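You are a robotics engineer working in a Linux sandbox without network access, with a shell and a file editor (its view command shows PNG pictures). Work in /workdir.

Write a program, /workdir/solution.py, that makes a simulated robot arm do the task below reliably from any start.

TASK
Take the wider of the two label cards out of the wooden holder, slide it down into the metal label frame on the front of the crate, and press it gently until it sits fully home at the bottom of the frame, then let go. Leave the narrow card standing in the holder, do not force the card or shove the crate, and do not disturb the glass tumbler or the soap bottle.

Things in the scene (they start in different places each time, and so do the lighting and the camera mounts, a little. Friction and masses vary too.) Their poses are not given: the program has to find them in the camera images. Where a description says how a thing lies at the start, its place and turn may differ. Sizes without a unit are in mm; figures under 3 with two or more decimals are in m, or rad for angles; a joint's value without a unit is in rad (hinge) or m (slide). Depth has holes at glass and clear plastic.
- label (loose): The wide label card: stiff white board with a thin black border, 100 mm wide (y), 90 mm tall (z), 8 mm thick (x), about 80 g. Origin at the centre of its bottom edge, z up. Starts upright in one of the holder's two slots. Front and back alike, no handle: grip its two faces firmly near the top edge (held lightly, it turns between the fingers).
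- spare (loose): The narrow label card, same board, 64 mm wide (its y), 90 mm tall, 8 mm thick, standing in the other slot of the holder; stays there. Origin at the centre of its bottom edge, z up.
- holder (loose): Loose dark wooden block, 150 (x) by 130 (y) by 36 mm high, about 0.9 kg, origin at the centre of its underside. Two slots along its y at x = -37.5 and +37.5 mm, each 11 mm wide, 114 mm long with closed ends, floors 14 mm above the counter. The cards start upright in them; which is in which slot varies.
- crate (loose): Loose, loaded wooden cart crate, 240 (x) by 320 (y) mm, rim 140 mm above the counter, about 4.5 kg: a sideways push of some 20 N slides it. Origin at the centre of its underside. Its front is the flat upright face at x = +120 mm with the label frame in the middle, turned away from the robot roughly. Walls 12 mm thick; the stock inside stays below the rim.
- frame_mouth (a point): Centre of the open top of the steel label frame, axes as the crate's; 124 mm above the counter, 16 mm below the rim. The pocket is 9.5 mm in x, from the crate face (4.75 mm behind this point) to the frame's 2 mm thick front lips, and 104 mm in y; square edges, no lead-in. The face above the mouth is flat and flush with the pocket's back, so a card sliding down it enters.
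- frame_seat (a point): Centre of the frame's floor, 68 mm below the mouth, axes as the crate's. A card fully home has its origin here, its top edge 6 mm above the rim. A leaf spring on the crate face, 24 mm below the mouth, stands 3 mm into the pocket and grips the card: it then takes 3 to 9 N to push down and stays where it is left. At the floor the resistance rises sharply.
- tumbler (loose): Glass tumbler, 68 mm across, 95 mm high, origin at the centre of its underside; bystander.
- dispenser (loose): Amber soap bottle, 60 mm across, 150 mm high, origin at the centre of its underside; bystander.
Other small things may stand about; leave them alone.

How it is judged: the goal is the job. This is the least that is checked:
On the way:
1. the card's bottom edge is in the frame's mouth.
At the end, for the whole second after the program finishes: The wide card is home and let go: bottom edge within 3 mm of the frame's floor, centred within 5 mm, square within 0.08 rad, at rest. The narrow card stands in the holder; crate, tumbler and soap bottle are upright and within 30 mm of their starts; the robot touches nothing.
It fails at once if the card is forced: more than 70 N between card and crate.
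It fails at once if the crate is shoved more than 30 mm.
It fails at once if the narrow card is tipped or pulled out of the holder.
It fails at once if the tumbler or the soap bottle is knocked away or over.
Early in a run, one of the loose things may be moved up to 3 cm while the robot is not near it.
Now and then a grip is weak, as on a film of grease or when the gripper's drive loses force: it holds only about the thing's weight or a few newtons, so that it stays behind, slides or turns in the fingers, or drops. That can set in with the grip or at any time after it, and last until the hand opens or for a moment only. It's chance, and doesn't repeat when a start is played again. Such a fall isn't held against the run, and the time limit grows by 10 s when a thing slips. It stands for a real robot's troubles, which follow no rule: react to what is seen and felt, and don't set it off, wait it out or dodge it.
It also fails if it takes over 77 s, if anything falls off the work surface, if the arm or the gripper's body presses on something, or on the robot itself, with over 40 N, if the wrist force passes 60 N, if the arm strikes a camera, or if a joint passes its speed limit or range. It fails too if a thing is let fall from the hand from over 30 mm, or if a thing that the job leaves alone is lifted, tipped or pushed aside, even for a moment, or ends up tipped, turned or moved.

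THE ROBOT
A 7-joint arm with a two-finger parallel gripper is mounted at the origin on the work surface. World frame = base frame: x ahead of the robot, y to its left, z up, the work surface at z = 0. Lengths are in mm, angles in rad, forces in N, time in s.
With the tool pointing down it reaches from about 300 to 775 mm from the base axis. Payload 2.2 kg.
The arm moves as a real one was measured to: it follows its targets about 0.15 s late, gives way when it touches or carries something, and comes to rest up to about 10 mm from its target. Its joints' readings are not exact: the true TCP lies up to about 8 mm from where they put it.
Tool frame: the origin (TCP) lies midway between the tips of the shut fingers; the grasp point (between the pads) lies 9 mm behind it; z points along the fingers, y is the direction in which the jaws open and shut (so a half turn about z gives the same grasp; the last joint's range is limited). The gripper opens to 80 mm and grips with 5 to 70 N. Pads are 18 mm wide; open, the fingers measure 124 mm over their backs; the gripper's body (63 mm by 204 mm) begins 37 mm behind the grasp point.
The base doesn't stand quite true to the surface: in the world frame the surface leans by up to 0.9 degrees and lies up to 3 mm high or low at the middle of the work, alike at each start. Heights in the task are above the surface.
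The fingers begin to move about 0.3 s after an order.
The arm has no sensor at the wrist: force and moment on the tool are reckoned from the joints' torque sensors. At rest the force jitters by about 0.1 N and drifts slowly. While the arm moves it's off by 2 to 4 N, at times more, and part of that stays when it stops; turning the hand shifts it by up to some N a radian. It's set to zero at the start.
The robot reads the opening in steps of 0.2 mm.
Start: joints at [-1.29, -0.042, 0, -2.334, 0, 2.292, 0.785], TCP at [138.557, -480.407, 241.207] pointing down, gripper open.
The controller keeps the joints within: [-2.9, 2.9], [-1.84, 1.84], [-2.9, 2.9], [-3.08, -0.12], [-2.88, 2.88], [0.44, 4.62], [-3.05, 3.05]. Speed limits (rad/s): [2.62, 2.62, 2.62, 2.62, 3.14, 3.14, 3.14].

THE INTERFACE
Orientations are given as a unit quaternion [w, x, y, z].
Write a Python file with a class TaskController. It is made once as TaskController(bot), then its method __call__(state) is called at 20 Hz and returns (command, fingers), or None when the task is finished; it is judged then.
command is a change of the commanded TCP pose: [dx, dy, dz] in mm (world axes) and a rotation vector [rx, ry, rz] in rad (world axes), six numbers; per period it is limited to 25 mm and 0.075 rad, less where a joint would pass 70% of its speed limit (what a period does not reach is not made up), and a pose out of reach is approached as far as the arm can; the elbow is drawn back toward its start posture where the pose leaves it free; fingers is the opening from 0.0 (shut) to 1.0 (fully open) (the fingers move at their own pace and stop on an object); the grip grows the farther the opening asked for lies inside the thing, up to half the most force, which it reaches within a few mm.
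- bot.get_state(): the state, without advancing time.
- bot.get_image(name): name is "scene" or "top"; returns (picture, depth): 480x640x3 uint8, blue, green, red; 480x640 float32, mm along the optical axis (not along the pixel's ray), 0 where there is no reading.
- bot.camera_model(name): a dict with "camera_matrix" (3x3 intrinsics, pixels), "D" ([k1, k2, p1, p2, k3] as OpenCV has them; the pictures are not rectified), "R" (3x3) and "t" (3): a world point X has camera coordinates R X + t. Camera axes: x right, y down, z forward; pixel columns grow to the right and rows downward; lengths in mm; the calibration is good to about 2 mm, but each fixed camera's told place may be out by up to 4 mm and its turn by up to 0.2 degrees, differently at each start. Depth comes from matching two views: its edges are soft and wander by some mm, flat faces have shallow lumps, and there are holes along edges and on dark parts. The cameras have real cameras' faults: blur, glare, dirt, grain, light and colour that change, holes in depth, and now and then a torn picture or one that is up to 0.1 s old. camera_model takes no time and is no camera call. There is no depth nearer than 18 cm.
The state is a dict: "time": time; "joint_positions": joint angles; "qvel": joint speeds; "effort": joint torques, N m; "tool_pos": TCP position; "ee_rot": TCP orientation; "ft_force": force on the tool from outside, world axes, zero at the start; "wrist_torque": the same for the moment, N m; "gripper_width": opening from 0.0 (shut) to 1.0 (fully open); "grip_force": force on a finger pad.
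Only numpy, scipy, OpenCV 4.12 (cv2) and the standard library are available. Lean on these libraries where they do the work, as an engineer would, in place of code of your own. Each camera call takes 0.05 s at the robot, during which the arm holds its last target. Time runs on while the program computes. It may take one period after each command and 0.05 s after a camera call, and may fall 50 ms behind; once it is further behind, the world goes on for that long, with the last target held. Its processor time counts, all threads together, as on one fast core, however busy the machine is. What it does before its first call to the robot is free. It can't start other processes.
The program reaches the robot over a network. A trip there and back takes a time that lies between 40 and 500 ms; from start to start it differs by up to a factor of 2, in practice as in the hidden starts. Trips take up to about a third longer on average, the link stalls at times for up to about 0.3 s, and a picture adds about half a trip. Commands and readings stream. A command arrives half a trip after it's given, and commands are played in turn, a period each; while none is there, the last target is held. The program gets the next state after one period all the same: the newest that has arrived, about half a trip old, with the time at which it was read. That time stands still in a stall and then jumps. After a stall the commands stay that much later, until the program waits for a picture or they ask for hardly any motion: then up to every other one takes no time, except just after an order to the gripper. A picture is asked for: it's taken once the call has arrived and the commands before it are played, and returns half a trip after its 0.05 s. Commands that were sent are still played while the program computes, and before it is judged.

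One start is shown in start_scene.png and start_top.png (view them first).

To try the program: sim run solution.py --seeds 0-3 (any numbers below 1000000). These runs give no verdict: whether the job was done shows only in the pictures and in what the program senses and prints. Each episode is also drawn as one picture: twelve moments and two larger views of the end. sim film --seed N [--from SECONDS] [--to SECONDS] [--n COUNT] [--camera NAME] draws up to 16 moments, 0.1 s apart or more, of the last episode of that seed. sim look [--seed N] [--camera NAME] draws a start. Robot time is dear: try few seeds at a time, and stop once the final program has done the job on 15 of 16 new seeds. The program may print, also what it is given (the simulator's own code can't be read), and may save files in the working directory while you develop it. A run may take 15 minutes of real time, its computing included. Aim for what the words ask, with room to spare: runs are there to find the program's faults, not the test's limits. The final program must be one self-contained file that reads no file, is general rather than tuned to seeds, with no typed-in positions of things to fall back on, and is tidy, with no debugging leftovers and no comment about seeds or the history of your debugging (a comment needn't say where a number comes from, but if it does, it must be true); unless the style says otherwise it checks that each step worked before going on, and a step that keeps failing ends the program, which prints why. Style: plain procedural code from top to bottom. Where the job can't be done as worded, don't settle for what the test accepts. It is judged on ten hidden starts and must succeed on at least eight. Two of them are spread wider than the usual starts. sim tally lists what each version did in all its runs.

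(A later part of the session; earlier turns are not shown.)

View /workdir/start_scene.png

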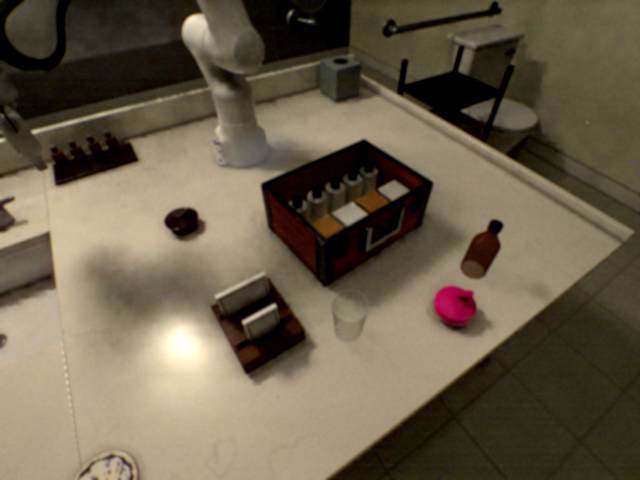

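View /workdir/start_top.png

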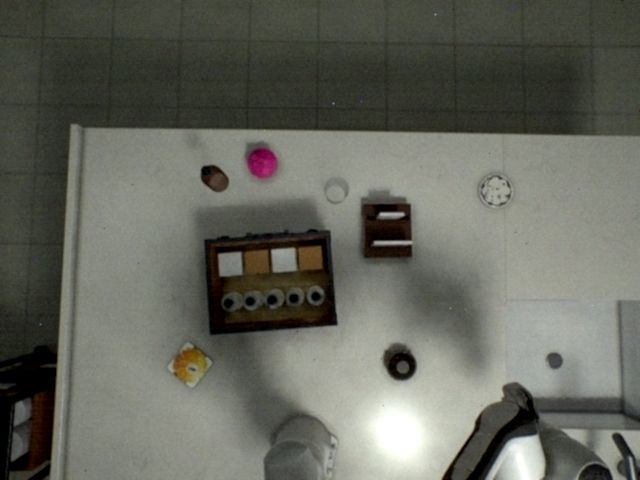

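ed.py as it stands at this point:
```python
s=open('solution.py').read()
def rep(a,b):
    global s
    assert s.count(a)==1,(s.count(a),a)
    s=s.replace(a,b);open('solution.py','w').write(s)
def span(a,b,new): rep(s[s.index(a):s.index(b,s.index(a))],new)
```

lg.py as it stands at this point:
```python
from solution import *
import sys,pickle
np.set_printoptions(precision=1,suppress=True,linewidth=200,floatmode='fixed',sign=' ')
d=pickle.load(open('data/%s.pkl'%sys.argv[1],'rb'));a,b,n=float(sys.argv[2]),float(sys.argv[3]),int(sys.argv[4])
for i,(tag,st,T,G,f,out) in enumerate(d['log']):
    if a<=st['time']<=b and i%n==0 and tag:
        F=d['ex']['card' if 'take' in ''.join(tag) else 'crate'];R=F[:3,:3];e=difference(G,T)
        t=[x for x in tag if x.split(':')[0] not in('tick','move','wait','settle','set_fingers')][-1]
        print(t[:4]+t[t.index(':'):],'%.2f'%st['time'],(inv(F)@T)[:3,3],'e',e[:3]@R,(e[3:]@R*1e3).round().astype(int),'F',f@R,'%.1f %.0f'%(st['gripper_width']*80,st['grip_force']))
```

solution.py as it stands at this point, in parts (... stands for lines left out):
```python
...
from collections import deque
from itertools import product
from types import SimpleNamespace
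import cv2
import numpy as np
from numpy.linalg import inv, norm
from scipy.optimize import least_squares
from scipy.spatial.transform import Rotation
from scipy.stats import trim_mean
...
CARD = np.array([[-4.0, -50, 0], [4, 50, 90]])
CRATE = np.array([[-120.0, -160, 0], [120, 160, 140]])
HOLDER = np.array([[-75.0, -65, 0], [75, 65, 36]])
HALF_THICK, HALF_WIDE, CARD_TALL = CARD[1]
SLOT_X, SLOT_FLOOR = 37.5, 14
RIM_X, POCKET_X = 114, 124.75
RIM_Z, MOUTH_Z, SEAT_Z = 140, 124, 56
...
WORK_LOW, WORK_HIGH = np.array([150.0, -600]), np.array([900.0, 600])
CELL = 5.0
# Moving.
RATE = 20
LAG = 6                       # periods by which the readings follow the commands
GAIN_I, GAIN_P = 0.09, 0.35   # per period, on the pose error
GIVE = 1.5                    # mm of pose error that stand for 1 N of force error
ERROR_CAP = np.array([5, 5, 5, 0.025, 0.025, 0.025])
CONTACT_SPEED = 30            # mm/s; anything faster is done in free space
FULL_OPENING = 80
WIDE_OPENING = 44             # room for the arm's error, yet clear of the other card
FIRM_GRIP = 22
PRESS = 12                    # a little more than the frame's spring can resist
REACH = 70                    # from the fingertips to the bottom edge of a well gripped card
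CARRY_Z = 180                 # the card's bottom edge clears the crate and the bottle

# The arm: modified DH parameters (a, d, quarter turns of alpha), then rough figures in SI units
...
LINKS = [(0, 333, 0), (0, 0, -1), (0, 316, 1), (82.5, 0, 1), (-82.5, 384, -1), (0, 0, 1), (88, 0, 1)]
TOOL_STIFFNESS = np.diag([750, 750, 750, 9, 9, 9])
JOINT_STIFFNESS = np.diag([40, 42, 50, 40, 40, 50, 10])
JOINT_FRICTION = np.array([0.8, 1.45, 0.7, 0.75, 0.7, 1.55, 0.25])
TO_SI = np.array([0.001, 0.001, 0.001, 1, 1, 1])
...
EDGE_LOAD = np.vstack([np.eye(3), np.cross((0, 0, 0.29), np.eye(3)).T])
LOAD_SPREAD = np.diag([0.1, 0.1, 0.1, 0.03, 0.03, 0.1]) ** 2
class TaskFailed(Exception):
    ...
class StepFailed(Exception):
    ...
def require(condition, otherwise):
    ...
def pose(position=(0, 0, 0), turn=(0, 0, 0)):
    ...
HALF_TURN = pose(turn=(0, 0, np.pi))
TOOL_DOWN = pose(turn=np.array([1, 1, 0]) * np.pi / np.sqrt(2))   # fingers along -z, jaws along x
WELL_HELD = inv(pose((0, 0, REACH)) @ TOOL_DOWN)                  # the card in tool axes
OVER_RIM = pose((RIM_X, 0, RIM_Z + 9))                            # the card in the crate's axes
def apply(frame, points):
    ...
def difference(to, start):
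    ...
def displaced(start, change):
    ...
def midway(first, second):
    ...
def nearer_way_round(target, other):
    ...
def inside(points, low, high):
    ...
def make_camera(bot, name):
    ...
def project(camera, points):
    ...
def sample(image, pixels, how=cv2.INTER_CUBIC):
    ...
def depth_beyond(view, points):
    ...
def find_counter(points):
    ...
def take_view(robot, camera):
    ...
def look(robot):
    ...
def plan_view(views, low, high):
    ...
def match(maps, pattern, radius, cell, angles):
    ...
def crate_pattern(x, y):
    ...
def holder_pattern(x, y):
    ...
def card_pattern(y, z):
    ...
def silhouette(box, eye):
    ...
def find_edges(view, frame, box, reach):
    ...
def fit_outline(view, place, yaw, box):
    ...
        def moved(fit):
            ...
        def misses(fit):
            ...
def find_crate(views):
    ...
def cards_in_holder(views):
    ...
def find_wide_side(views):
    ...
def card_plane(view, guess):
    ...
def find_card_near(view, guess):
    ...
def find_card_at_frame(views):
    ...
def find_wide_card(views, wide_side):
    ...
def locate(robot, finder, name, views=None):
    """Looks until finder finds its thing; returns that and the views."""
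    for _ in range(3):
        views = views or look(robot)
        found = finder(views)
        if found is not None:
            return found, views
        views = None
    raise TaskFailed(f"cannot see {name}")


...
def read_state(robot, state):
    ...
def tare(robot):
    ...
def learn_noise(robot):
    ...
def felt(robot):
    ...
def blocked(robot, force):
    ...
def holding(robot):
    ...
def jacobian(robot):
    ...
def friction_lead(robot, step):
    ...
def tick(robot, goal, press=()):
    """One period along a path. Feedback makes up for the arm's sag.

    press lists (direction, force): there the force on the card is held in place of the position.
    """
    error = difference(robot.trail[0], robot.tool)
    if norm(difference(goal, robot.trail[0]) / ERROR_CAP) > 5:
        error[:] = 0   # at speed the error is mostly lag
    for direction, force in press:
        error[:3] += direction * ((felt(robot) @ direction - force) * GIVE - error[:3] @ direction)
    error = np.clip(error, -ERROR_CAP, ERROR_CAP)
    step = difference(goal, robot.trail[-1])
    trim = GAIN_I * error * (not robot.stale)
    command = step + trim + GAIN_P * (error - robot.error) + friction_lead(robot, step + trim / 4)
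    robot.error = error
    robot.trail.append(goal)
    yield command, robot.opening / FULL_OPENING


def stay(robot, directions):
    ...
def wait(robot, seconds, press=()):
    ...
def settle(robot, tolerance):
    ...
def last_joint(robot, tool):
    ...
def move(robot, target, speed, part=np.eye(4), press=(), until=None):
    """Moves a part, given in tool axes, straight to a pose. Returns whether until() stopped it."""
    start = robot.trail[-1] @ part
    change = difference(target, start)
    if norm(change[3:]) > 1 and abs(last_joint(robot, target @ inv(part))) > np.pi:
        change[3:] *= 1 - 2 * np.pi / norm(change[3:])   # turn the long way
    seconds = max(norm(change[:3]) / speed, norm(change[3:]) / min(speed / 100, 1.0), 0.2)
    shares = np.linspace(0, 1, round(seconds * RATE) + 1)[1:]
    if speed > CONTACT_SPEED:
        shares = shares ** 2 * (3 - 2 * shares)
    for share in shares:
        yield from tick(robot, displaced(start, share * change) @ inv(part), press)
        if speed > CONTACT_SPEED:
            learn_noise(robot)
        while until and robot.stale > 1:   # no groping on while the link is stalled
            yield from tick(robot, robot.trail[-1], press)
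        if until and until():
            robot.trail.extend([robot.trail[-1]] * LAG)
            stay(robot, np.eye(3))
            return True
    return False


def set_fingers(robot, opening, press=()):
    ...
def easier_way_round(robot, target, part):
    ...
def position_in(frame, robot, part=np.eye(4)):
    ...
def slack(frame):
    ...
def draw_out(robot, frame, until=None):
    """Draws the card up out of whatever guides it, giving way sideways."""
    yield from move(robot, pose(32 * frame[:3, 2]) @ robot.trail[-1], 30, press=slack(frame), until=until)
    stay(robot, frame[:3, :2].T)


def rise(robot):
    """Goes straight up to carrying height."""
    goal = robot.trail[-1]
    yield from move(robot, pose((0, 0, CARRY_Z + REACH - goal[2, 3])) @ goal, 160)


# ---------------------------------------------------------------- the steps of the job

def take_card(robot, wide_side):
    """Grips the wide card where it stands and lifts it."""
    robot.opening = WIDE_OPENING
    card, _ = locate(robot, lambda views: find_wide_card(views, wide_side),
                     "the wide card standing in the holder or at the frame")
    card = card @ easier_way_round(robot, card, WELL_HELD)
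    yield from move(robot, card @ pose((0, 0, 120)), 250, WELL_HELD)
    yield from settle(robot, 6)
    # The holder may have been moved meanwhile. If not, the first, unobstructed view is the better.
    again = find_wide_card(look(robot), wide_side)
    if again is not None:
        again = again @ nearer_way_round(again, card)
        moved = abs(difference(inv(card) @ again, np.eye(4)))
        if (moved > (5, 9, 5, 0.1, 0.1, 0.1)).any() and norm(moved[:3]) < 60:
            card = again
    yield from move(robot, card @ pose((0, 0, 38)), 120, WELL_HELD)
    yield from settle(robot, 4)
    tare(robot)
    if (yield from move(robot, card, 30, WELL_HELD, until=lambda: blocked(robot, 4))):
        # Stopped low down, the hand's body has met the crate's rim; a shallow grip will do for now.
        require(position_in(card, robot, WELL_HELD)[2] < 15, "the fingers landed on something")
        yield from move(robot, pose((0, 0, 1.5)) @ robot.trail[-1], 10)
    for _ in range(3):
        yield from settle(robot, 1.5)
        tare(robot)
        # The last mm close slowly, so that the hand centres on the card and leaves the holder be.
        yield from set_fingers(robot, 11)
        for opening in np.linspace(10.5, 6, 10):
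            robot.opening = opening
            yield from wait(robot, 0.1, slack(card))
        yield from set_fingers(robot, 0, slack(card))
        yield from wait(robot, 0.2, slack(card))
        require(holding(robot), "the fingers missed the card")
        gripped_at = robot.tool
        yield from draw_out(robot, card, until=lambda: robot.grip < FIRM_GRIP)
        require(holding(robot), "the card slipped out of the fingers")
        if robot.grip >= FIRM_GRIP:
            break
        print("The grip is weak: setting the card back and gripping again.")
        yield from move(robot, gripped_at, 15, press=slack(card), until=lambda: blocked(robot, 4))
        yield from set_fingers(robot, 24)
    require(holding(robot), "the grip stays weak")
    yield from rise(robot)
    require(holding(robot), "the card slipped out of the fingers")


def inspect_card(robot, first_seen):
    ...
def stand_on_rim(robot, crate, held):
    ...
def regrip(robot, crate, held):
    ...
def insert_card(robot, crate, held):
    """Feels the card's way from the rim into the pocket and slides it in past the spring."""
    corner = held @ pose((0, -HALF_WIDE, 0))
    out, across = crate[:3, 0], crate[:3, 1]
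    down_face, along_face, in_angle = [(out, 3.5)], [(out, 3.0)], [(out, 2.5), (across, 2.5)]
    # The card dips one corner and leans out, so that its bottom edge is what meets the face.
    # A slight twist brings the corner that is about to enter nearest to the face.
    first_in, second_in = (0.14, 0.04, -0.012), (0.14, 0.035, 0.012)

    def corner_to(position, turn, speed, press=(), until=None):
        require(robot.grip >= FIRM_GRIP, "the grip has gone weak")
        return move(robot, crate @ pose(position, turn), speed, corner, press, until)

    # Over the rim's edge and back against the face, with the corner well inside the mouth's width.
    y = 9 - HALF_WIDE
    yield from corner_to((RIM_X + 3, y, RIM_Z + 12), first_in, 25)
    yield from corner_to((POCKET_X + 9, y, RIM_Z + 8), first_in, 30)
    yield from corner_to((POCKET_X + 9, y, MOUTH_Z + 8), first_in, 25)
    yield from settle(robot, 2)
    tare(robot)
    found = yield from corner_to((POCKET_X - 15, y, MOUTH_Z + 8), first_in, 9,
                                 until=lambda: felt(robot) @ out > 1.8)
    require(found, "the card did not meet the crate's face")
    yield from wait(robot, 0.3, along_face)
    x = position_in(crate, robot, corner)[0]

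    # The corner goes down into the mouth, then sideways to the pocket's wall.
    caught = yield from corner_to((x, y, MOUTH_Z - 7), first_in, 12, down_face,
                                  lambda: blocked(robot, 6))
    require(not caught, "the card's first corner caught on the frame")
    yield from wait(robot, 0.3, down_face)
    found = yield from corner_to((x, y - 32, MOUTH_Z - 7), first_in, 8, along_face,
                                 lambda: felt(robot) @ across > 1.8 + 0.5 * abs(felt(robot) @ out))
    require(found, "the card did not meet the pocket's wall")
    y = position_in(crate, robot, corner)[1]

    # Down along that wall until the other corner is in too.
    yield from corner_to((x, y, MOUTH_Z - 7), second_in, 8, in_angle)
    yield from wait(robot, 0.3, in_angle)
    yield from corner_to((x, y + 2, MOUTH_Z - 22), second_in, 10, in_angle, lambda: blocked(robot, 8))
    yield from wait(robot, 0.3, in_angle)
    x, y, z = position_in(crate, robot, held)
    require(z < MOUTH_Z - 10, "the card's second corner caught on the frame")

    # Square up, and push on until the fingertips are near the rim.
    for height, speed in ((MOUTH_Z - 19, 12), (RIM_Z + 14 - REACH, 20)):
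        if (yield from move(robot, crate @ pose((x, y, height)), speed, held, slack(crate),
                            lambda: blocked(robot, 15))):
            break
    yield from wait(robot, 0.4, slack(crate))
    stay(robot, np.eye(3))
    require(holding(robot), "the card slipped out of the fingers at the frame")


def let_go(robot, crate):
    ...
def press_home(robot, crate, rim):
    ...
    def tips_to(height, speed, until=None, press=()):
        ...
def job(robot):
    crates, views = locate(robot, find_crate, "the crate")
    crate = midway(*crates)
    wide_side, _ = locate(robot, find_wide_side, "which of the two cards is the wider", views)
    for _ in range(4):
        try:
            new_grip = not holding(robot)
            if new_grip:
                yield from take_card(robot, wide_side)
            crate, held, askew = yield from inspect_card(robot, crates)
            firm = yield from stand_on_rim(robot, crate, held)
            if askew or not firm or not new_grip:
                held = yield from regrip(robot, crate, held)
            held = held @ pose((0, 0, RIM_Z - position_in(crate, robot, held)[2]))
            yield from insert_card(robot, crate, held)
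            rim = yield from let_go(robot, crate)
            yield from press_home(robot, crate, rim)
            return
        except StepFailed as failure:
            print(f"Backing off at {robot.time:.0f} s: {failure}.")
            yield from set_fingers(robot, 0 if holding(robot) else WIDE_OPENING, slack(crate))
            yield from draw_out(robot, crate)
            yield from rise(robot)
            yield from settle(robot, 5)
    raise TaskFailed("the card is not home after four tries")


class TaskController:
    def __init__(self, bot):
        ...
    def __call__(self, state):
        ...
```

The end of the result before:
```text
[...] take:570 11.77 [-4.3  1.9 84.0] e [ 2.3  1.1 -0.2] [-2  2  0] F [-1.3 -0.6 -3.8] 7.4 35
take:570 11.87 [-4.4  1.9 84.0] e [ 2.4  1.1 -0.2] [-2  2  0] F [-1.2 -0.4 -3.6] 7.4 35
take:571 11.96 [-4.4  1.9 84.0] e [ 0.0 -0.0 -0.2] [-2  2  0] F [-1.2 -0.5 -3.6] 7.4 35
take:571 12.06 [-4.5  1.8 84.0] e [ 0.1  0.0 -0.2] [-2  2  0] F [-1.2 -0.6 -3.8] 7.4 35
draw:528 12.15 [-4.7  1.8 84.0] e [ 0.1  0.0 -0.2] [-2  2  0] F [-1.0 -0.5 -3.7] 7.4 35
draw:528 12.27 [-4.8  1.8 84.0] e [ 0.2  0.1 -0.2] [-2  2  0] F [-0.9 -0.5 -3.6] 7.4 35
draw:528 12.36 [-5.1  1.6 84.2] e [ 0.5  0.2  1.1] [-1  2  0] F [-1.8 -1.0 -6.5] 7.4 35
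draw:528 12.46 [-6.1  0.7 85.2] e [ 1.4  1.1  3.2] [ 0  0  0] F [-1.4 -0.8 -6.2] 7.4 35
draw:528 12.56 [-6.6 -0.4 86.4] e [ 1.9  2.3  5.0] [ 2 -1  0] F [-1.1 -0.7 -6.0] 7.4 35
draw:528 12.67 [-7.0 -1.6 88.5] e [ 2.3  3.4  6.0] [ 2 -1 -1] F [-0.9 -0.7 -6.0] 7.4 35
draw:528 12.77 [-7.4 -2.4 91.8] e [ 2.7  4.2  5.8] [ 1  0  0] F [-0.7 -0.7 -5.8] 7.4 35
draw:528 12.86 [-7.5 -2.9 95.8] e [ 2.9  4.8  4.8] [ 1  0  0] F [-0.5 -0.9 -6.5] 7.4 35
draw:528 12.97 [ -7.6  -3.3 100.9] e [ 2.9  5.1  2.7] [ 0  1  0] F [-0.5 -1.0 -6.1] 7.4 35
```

```bash
cd /workdir; python3 - <<'E'
from ed import *
rep('''    for direction, force in press:
        error[:3] +=''','''    contact = robot.loads[-1][0] - robot.no_load[0]
    if norm(contact) > 8:   # the feedback must not wind up against an obstacle
        error[:3] -= contact * min(error[:3] @ contact, 0) / (contact @ contact)
    for direction, force in press:
        error[:3] +=''')
rep('''    for share in shares:
''','''    if until:
        shares = np.r_[shares, np.ones(LAG)]   # keep watch while the arm catches up
    for share in shares:
''')
rep('''            return True
    return False
''','''            return True
    stay(robot, [direction for direction, _ in press])
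    return False
''')
rep('''    yield from move(robot, pose(32 * frame[:3, 2]) @ robot.trail[-1], 30, press=slack(frame), until=until)
    stay(robot, frame[:3, :2].T)
''','''    raised = pose(32 * frame[:3, 2]) @ robot.trail[-1]
    yield from move(robot, raised, 30, press=slack(frame), until=until)
''')
rep("    yield from wait(robot, 0.3, down_face)\n","")
rep("    yield from wait(robot, 0.3, in_angle)\n    x, y, z","    x, y, z")
rep("    yield from wait(robot, 0.4, slack(crate))\n","")
rep('''def take_card(robot, wide_side):
    """Grips the wide card where it stands and lifts it."""
''','''def crowded_side(card, crate):
    """On which side of a card, +1 or -1, the gripper's body would come too near the crate, or 0."""
    x, y = np.mgrid[-102:103:6, -32:33:8]
    underside = np.c_[x.ravel(), y.ravel(), np.full(x.size, REACH + FINGER_LENGTH)]
    near = inside(apply(inv(crate) @ card, underside), CRATE[0] - 15, CRATE[1] + (15, 15, 5))
    return np.sign(apply(inv(card) @ crate, near)[:, 0].sum())


def take_card(robot, wide_side, crate):
    """Grips the wide card where it stands and lifts it. Returns whether the grip is of full depth."""
''')
span("    yield from move(robot, card @ pose((0, 0, 38))","    for _ in range(3):\n        yield from settle",'''    # Close to the crate, the hand grips higher and leans away as far as the slot's play allows.
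    side = crowded_side(card, crate)
    if side:
        card = card @ pose((0, 0, 11), (0, -0.11 * side, 0)) @ pose((0, 0, -3))
    yield from move(robot, card @ pose((0, 0, 38)), 120, WELL_HELD)
    yield from settle(robot, 4)
    tare(robot)
    stopped = yield from move(robot, card, 30, WELL_HELD, until=lambda: blocked(robot, 4))
    if stopped:
        require(position_in(card, robot, WELL_HELD)[2] < (7 if side else 15), "the hand met an obstacle")
        yield from move(robot, pose((0, 0, 2)) @ robot.trail[-1], 10)
''')
rep('''    yield from rise(robot)
    require(holding(robot), "the card slipped out of the fingers")
''','''    yield from rise(robot)
    require(holding(robot), "the card slipped out of the fingers")
    return not (side or stopped)
''')
rep('''            new_grip = not holding(robot)
            if new_grip:
                yield from take_card(robot, wide_side)
''','''            trusted = False   # a grip that has been through a failed try is renewed
            if not holding(robot):
                trusted = yield from take_card(robot, wide_side, crate)
''')
rep("or not new_grip","or not trusted")
E
cat solution.py harness.py > dev.py; sim run dev.py --seeds 104; python3 lg.py $(basename $(ls -t data/run*|head -1) .pkl) 6.5 14 5
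```

```text
seed 104: stopped at 5.31 s: the program stopped with an error, or used up its computing time (5.31 s, 0.88 s of it while the program computed)
  peaks (forces smoothed over 0.04 s; joint_speed as a share of its limit): {'wrist_N': 1.36, 'joint_speed': 0.2}
  printed:
    Traceback (most recent call last):
      File "/workdir/dev.py", line 860, in __call__
        out = super().__call__(st)
      File "/workdir/dev.py", line 806, in __call__
        return next(self.steps, None)
      File "/workdir/dev.py", line 772, in job
        trusted = yield from take_card(robot, wide_side, crate)
                  ^^^^^^^^^^^^^^^^^^^^^^^^^^^^^^^^^^^^^^^^^^^^^
      File "/workdir/dev.py", line 570, in take_card
        side = crowded_side(card, crate)
      File "/workdir/dev.py", line 549, in crowded_side
        underside = np.c_[x.ravel(), y.ravel(), np.full(x.size, REACH + FINGER_LENGTH)]
                                                                        ^^^^^^^^^^^^^
    NameError: name 'FINGER_LENGTH' is not defined
     crate [440.63  94.5  -11.42] [-5.96  0.87  0.06] card [ 569.82 -170.06  178.84] card [ 571.28 -172.28  179.99]
    log run28_437 end 4.4
seed 104 drawn, picture: /workdir/pics/film_50_104.png
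1 run
```

```bash
cd /workdir; grep -q "^FINGER_LENGTH" solution.py || python3 - <<'E'
from ed import *
rep("FULL_OPENING = 80\n","FINGER_LENGTH = 46            # from the gripper's body to the fingertips\nFULL_OPENING = 80\n")
E
cat solution.py harness.py > dev.py; sim run dev.py --seeds 104; python3 lg.py $(basename $(ls -t data/run*|head -1) .pkl) 6.5 14 5
```

```text
seed 104: ran (46.67 s, 2.17 s of it while the program computed)
  peaks (forces smoothed over 0.04 s; joint_speed as a share of its limit): {'wrist_N': 16.66, 'joint_speed': 0.3}
  printed:
     crate [440.63  94.5  -11.45] [-5.9   0.93  0.05] card [ 569.24 -170.19  178.81] card [ 570.8  -172.14  180.42] crate [441.37  94.82 -11.78] [-6.29  0.92  0.29] seen [-4.13  9.   -7.    0.  ]
    The grip is in doubt: gripping again on the rim.
    The card is home: its top edge is 6.1 mm above the rim.
    moved holder, crate: [ 2.   3.9 -0. ] [ 0.78  0.51 -0.  ]
    stand@20(113.6 0.2 219.0) regri@20(113.5 0.1 142.0) job@22(115.1 0.4 139.6) inser@26(120.3 -42.0 132.2) inser@30(121.5 -50.0 116.5) inser@32(121.4 2.0 109.3) let_g@37(123.3 4.3 144.9) press@37(123.3 4.3 144.9) press@41(123.2 4.1 157.8) press@43(123.0 4.3 151.0)
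    log run29_438 end 44.0
seed 104 drawn, picture: /workdir/pics/film_51_104.png
1 run
take:575 6.52 [-12.2   1.7 113.1] e [ 2.9 -0.5  2.3] [-1  2 -2] F [-1.1  0.3  0.7] 43.9 0
take:577 6.77 [ -9.9  -2.4 118.6] e [ 0.6  3.6 -3.3] [ 6 -4 -3] F [ 0.2 -0.4 -0.0] 43.9 0
take:577 7.02 [ -9.3   5.5 108.7] e [ 0.7 -4.2  0.6] [-9  6  0] F [ 0.1  0.2 -0.4] 43.9 0
take:577 7.26 [ -6.7   1.7 104.2] e [-1.1 -0.5 -2.4] [-2  3 -1] F [ 0.4 -0.3 -0.8] 43.9 0
take:577 7.52 [-7.1  1.7 97.6] e [ 0.1 -0.4 -3.4] [-3  0  0] F [ 0.4 -0.3 -1.1] 43.9 0
take:577 7.76 [-6.8  2.2 89.0] e [ 0.7 -0.9 -2.4] [-2  3  0] F [ 0.4 -0.2 -1.0] 43.9 0
take:577 8.02 [-5.0  1.1 80.6] e [-0.2  0.1 -1.5] [ 0  3  0] F [ 0.2 -0.1 -0.5] 43.9 0
take:582 8.27 [-5.1  0.8 77.5] e [ 0.0  0.4  0.1] [ 1  0  0] F [ 0.2 -0.1 -0.6] 43.9 0
take:585 8.52 [-5.5  0.6 77.3] e [ 0.4  0.6  0.3] [ 2 -2  0] F [-0.0  0.1  0.2] 43.9 0
take:585 8.77 [-5.3  0.6 77.2] e [ 0.2  0.6  0.4] [ 2 -1  0] F [ 0.0  0.0  0.0] 42.4 0
take:585 9.02 [-5.7  0.6 77.6] e [ 0.6  0.6 -0.0] [ 2 -2  0] F [ 0.1  0.0 -0.1] 19.4 0
take:588 9.27 [-5.8  0.6 77.7] e [ 0.7  0.6 -0.1] [ 2 -3  0] F [-0.1  0.1  0.6] 11.1 0
take:588 9.51 [-5.6  1.0 77.6] e [ 0.0 -0.0 -0.0] [ 1 -2  0] F [-0.1  0.1  0.5] 11.1 0
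take:588 9.76 [-5.6  1.3 77.6] e [ 0.0 -0.0 -0.1] [ 0 -1  0] F [-0.1  0.0  0.3] 10.2 0
take:588 10.01 [-6.1  1.4 77.7] e [ 0.0 -0.0 -0.2] [ 0 -1  0] F [-0.4  0.1  0.4] 9.2 4
take:589 10.27 [-7.7  1.9 77.9] e [ 0.4 -0.1 -0.5] [ 0 -3  0] F [-1.7 -0.3 -0.9] 8.1 24
take:589 10.51 [-9.1  2.1 78.4] e [ 1.8 -0.4 -1.0] [ 0 -3  0] F [-1.3  0.1 -0.5] 7.8 34
take:589 10.77 [-9.6  2.3 79.1] e [ 2.3 -0.5 -1.7] [-1  0  0] F [-1.2 -0.0 -0.1] 7.8 34
take:590 11.02 [-10.4   2.5  78.3] e [ 1.0 -0.2 -1.2] [-2  1  0] F [-1.2  0.0 -0.1] 7.6 34
draw:536 11.26 [-11.0   2.4  77.7] e [ 0.6  0.1 -0.7] [-1  2  0] F [-0.2  0.9  2.0] 7.6 34
draw:536 11.52 [-11.3   0.7  79.6] e [ 0.1  1.8  5.0] [ 0  2 -1] F [-0.0  0.0 -0.8] 7.6 34
draw:536 11.77 [-13.4  -0.5  87.9] e [ 1.4  3.1  4.2] [ 1  2  1] F [ 0.3 -0.2 -1.2] 7.6 35
draw:536 12.01 [-14.0  -0.6  98.5] e [ 1.1  3.2  1.2] [ 0  1  0] F [ 0.1 -0.1 -0.9] 7.6 35
draw:536 12.27 [-14.6  -0.3 105.1] e [ 0.9  2.9  2.2] [-1  0 -1] F [ 0.3 -0.2 -1.3] 7.6 35
rise:542 12.52 [-14.9  -0.4 108.8] e [-0.2  0.0 -0.1] [-1 -1 -1] F [ 0.0  0.0 -0.5] 7.6 35
rise:542 12.77 [-15.4  -0.7 112.2] e [ 0.3  0.5  8.5] [-1  0  1] F [-0.0  0.3 -1.5] 7.6 35
rise:542 13.02 [-18.7  -3.2 159.3] e [  3.8   3.7  14.6] [ 6  2  6] F [ 0.2 -0.2 -1.5] 7.6 35
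insp:618 13.26 [ 169.1 -264.3  236.2] e [-2.5  0.1  4.8] [-1  8  1] F [-0.1 -0.1  0.8] 7.6 35
insp:618 13.52 [ 165.9 -261.8  258.1] e [ 0.0  0.7 -5.0] [-1  5 13] F [ 0.2 -0.5  0.2] 7.6 35
insp:618 13.77 [ 163.2 -234.5  249.8] e [-2.9  4.6  2.9] [-10 -16  73] F [ 0.2  0.1 -1.7] 7.6 35
```

```bash
cd /workdir; awk 'length>104{print FILENAME": "FNR" long"}' solution.py; for s in 200-203 204-207; do sim run solution.py --seeds $s | grep -v "printed\|drawn"; done
```

```text
solution.py: 579 long
seed 200: ran (49.08 s, 2.08 s of it while the program computed)
  peaks (forces smoothed over 0.04 s; joint_speed as a share of its limit): {'wrist_N': 19.78, 'joint_speed': 0.27}
    The card is home: its top edge is 6.1 mm above the rim.
seed 201: ran (47.48 s, 1.39 s of it while the program computed)
  peaks (forces smoothed over 0.04 s; joint_speed as a share of its limit): {'wrist_N': 16.93, 'joint_speed': 0.27}
    The card is home: its top edge is 6.1 mm above the rim.
seed 202: ran (47.43 s, 1.37 s of it while the program computed)
  peaks (forces smoothed over 0.04 s; joint_speed as a share of its limit): {'wrist_N': 16.4, 'joint_speed': 0.34}
    The card is home: its top edge is 6.0 mm above the rim.
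seed 203: ran (47.31 s, 1.98 s of it while the program computed)
  peaks (forces smoothed over 0.04 s; joint_speed as a share of its limit): {'wrist_N': 16.44, 'joint_speed': 0.3}
    The card is home: its top edge is 6.0 mm above the rim.
4 run
seed 204: ran (47.21 s, 1.74 s of it while the program computed)
  peaks (forces smoothed over 0.04 s; joint_speed as a share of its limit): {'wrist_N': 13.26, 'joint_speed': 0.32}
    The card is home: its top edge is 6.0 mm above the rim.
seed 205: ran (49.37 s, 1.76 s of it while the program computed)
  peaks (forces smoothed over 0.04 s; joint_speed as a share of its limit): {'wrist_N': 16.63, 'joint_speed': 0.37}
    The card is home: its top edge is 6.2 mm above the rim.
seed 206: ran (45.43 s, 1.75 s of it while the program computed)
  peaks (forces smoothed over 0.04 s; joint_speed as a share of its limit): {'wrist_N': 15.5, 'joint_speed': 0.33}
    The card is home: its top edge is 6.0 mm above the rim.
seed 207: ran (45.67 s, 1.7 s of it while the program computed)
  peaks (forces smoothed over 0.04 s; joint_speed as a share of its limit): {'wrist_N': 17.02, 'joint_speed': 0.31}
    The card is home: its top edge is 6.1 mm above the rim.
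4 run
```

```bash
cd /workdir; for s in 208-211 212-215; do sim run solution.py --seeds $s | grep -v "printed\|drawn"; done; python3 - <<'E'
import cv2,glob,numpy as np
I=[]
for s in range(200,216):
    im=cv2.imread(glob.glob('pics/film_*_%d.png'%s)[0])[715:1085,650:1140].copy();cv2.putText(im,str(s),(5,20),0,.7,(0,255,255),2);I.append(im)
cv2.imwrite('o.png',np.vstack([np.hstack(I[i:i+4]) for i in range(0,16,4)]))
E
```

View /workdir/o.png

```text
seed 208: ran (45.43 s, 1.68 s of it while the program computed)
  peaks (forces smoothed over 0.04 s; joint_speed as a share of its limit): {'wrist_N': 15.87, 'joint_speed': 0.28}
    The card is home: its top edge is 6.1 mm above the rim.
seed 209: ran (48.93 s, 1.93 s of it while the program computed)
  peaks (forces smoothed over 0.04 s; joint_speed as a share of its limit): {'wrist_N': 18.08, 'joint_speed': 0.31}
    The card is home: its top edge is 6.1 mm above the rim.
seed 210: ran (67.52 s, 1.68 s of it while the program computed)
  peaks (forces smoothed over 0.04 s; joint_speed as a share of its limit): {'wrist_N': 17.2, 'joint_speed': 0.54}
    Backing off at 32 s: the card did not meet the pocket's wall.
    The grip is in doubt: gripping again on the rim.
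    The card is home: its top edge is 6.1 mm above the rim.
seed 211: ran (45.12 s, 1.62 s of it while the program computed)
  peaks (forces smoothed over 0.04 s; joint_speed as a share of its limit): {'wrist_N': 17.56, 'joint_speed': 0.23}
    The card is home: its top edge is 6.2 mm above the rim.
4 run
seed 212: ran (45.98 s, 1.49 s of it while the program computed)
  peaks (forces smoothed over 0.04 s; joint_speed as a share of its limit): {'wrist_N': 14.71, 'joint_speed': 0.36}
    The card is home: its top edge is 6.0 mm above the rim.
seed 213: ran (45.75 s, 1.41 s of it while the program computed)
  peaks (forces smoothed over 0.04 s; joint_speed as a share of its limit): {'wrist_N': 15.51, 'joint_speed': 0.32}
    The card is home: its top edge is 6.1 mm above the rim.
seed 214: ran (46.06 s, 1.54 s of it while the program computed)
  peaks (forces smoothed over 0.04 s; joint_speed as a share of its limit): {'wrist_N': 17.14, 'joint_speed': 0.28}
    The card is home: its top edge is 6.4 mm above the rim.
seed 215: ran (47.88 s, 1.57 s of it while the program computed)
  peaks (forces smoothed over 0.04 s; joint_speed as a share of its limit): {'wrist_N': 14.07, 'joint_speed': 0.39}
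    The card is home: its top edge is 6.0 mm above the rim.
4 run
```

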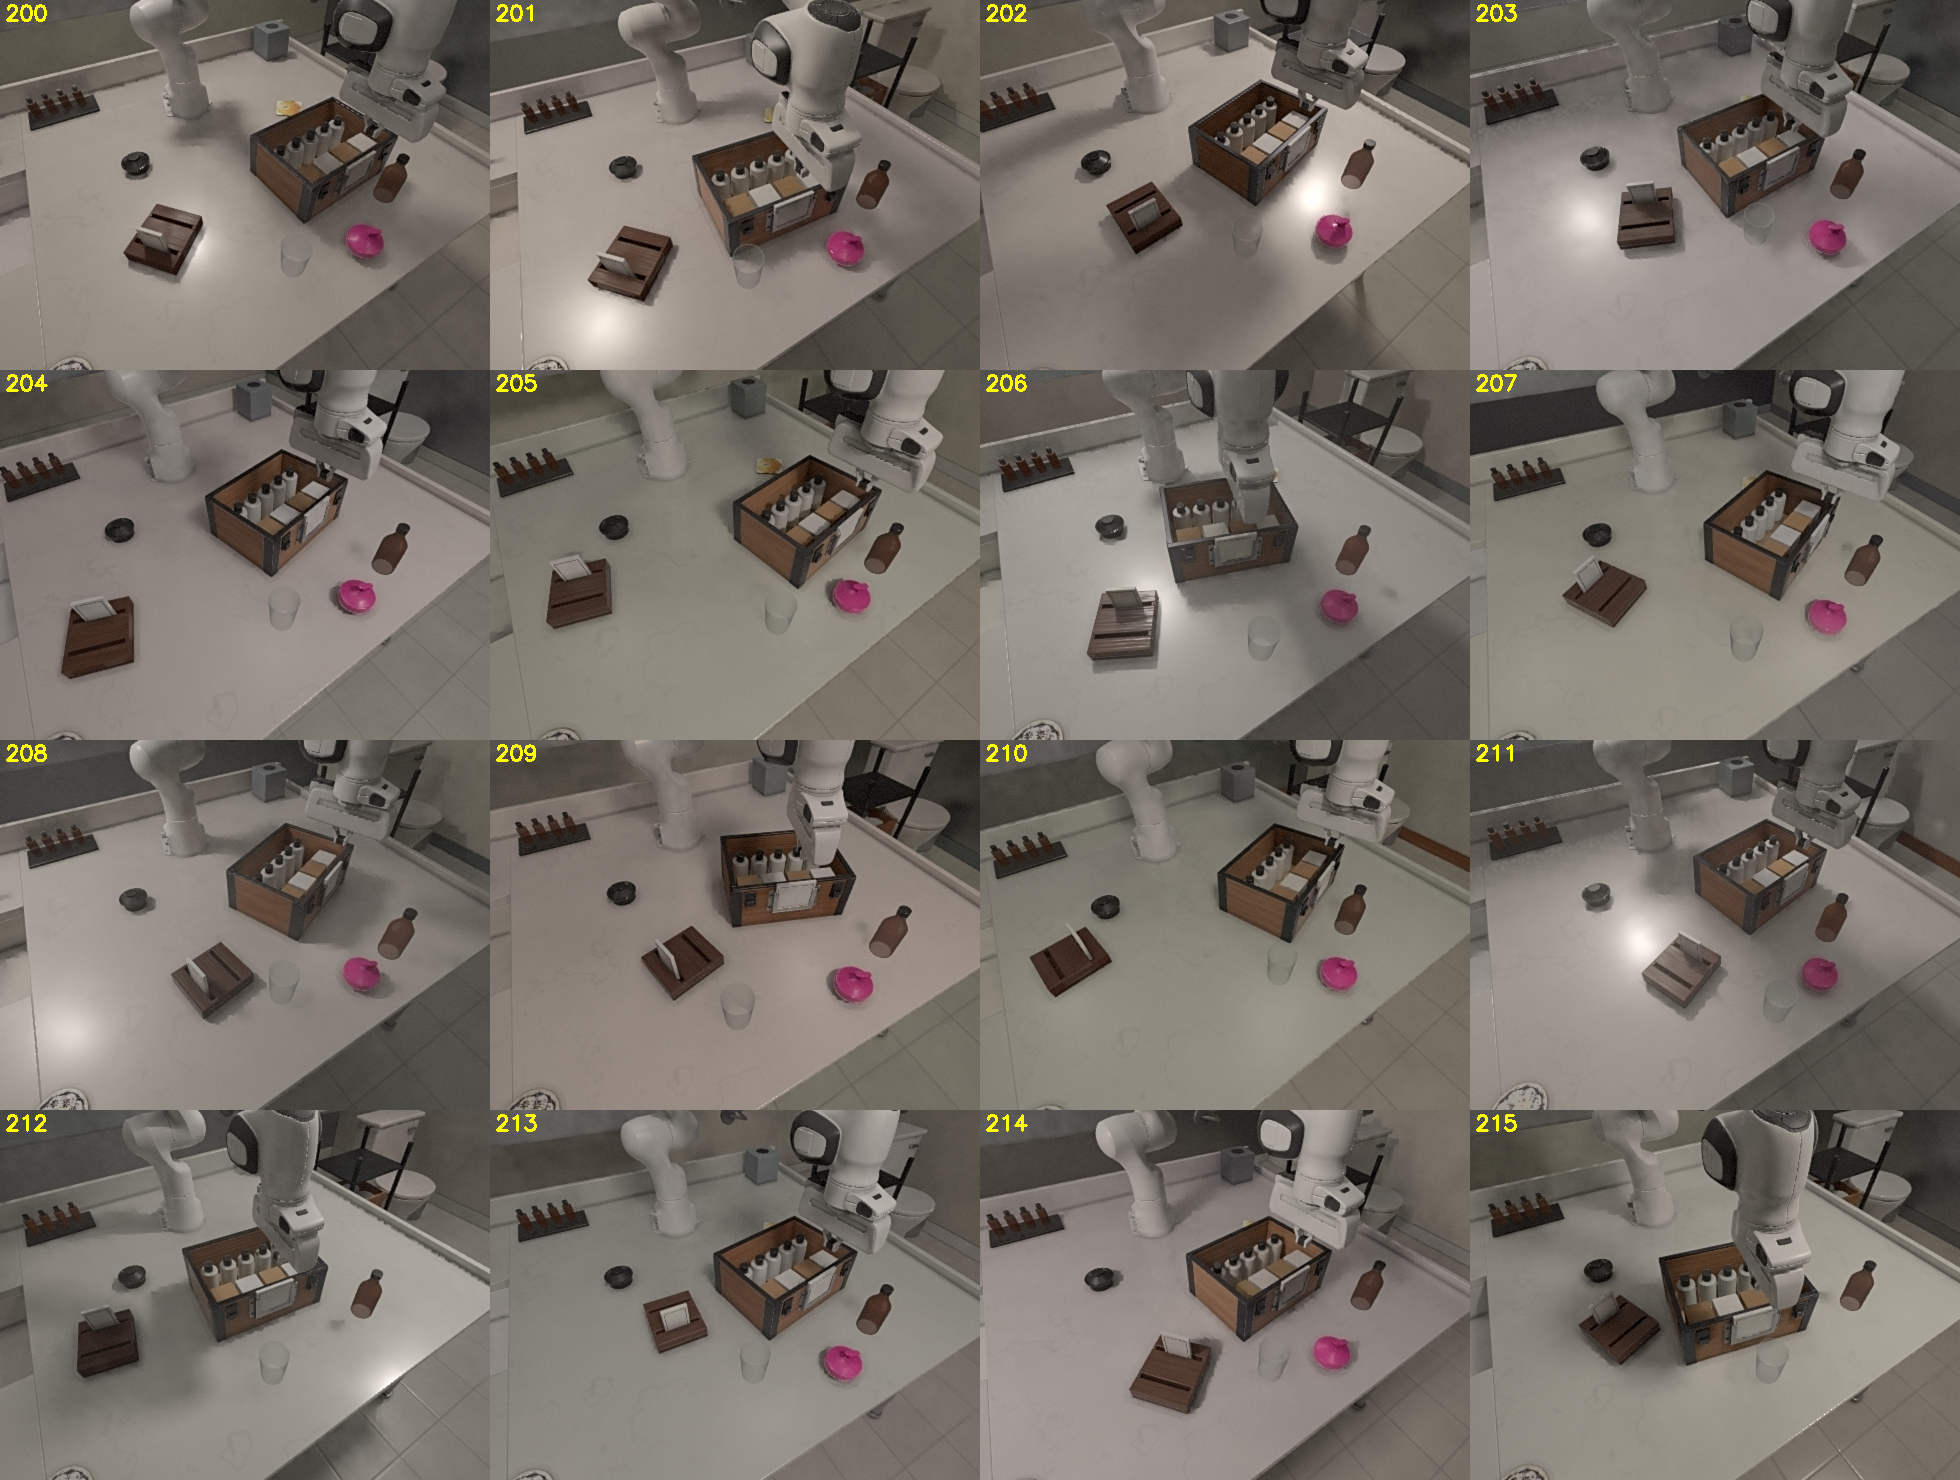

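```bash
cd /workdir && sim tally; python3 -m py_compile solution.py && echo ok; wc -l solution.py; grep -n "open(\|imwrite\|np.save\|np.load\|seed" solution.py; ls -la solution.py
```

```text
versions 1-11: 24 runs
version 12, injD.py: 1 runs, on seeds 12; peak wrist force 16 N, highest fall 6 mm, largest shift of a thing to be left alone 0 mm
version 13, dev.py: 4 runs, on seeds 12-15; peak wrist force 20 N, highest fall 0 mm, largest shift of a thing to be left alone 0 mm
version 14, injE.py: 1 runs, on seeds 16; peak wrist force 19 N, highest fall 1 mm, largest shift of a thing to be left alone 0 mm
version 15, injF.py: 1 runs, on seeds 17; peak wrist force 3 N, highest fall 132 mm, largest shift of a thing to be left alone 0 mm
version 16, injG.py: 1 runs, on seeds 18; peak wrist force 31 N, highest fall 0 mm, largest shift of a thing to be left alone 0 mm
version 17, injG.py: 2 runs, on seeds 18-19; peak wrist force 21 N, highest fall 9 mm, largest shift of a thing to be left alone 1 mm
version 18, injG.py: 2 runs, on seeds 18-19; peak wrist force 24 N, highest fall 150 mm, largest shift of a thing to be left alone 2 mm
version 19, solution.py: 12 runs, on seeds 100-111; peak wrist force 41 N, highest fall 1 mm, largest shift of a thing to be left alone 0 mm
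version 20, dev.py: 1 runs, on seeds 104; peak wrist force 8 N, highest fall 0 mm, largest shift of a thing to be left alone 0 mm
version 21, dev.py: 1 runs, on seeds 104; peak wrist force 1 N, highest fall 0 mm, largest shift of a thing to be left alone 0 mm
version 22, dev.py: 1 runs, on seeds 104; peak wrist force 17 N, highest fall 0 mm, largest shift of a thing to be left alone 0 mm
version 23, solution.py as it stands: 16 runs, on seeds 200-215; peak wrist force 20 N, highest fall 0 mm, largest shift of a thing to be left alone 0 mm
ok
810 solution.py
-rw-r--r-- 1 agent agent 36779 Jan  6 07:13 solution.py
```

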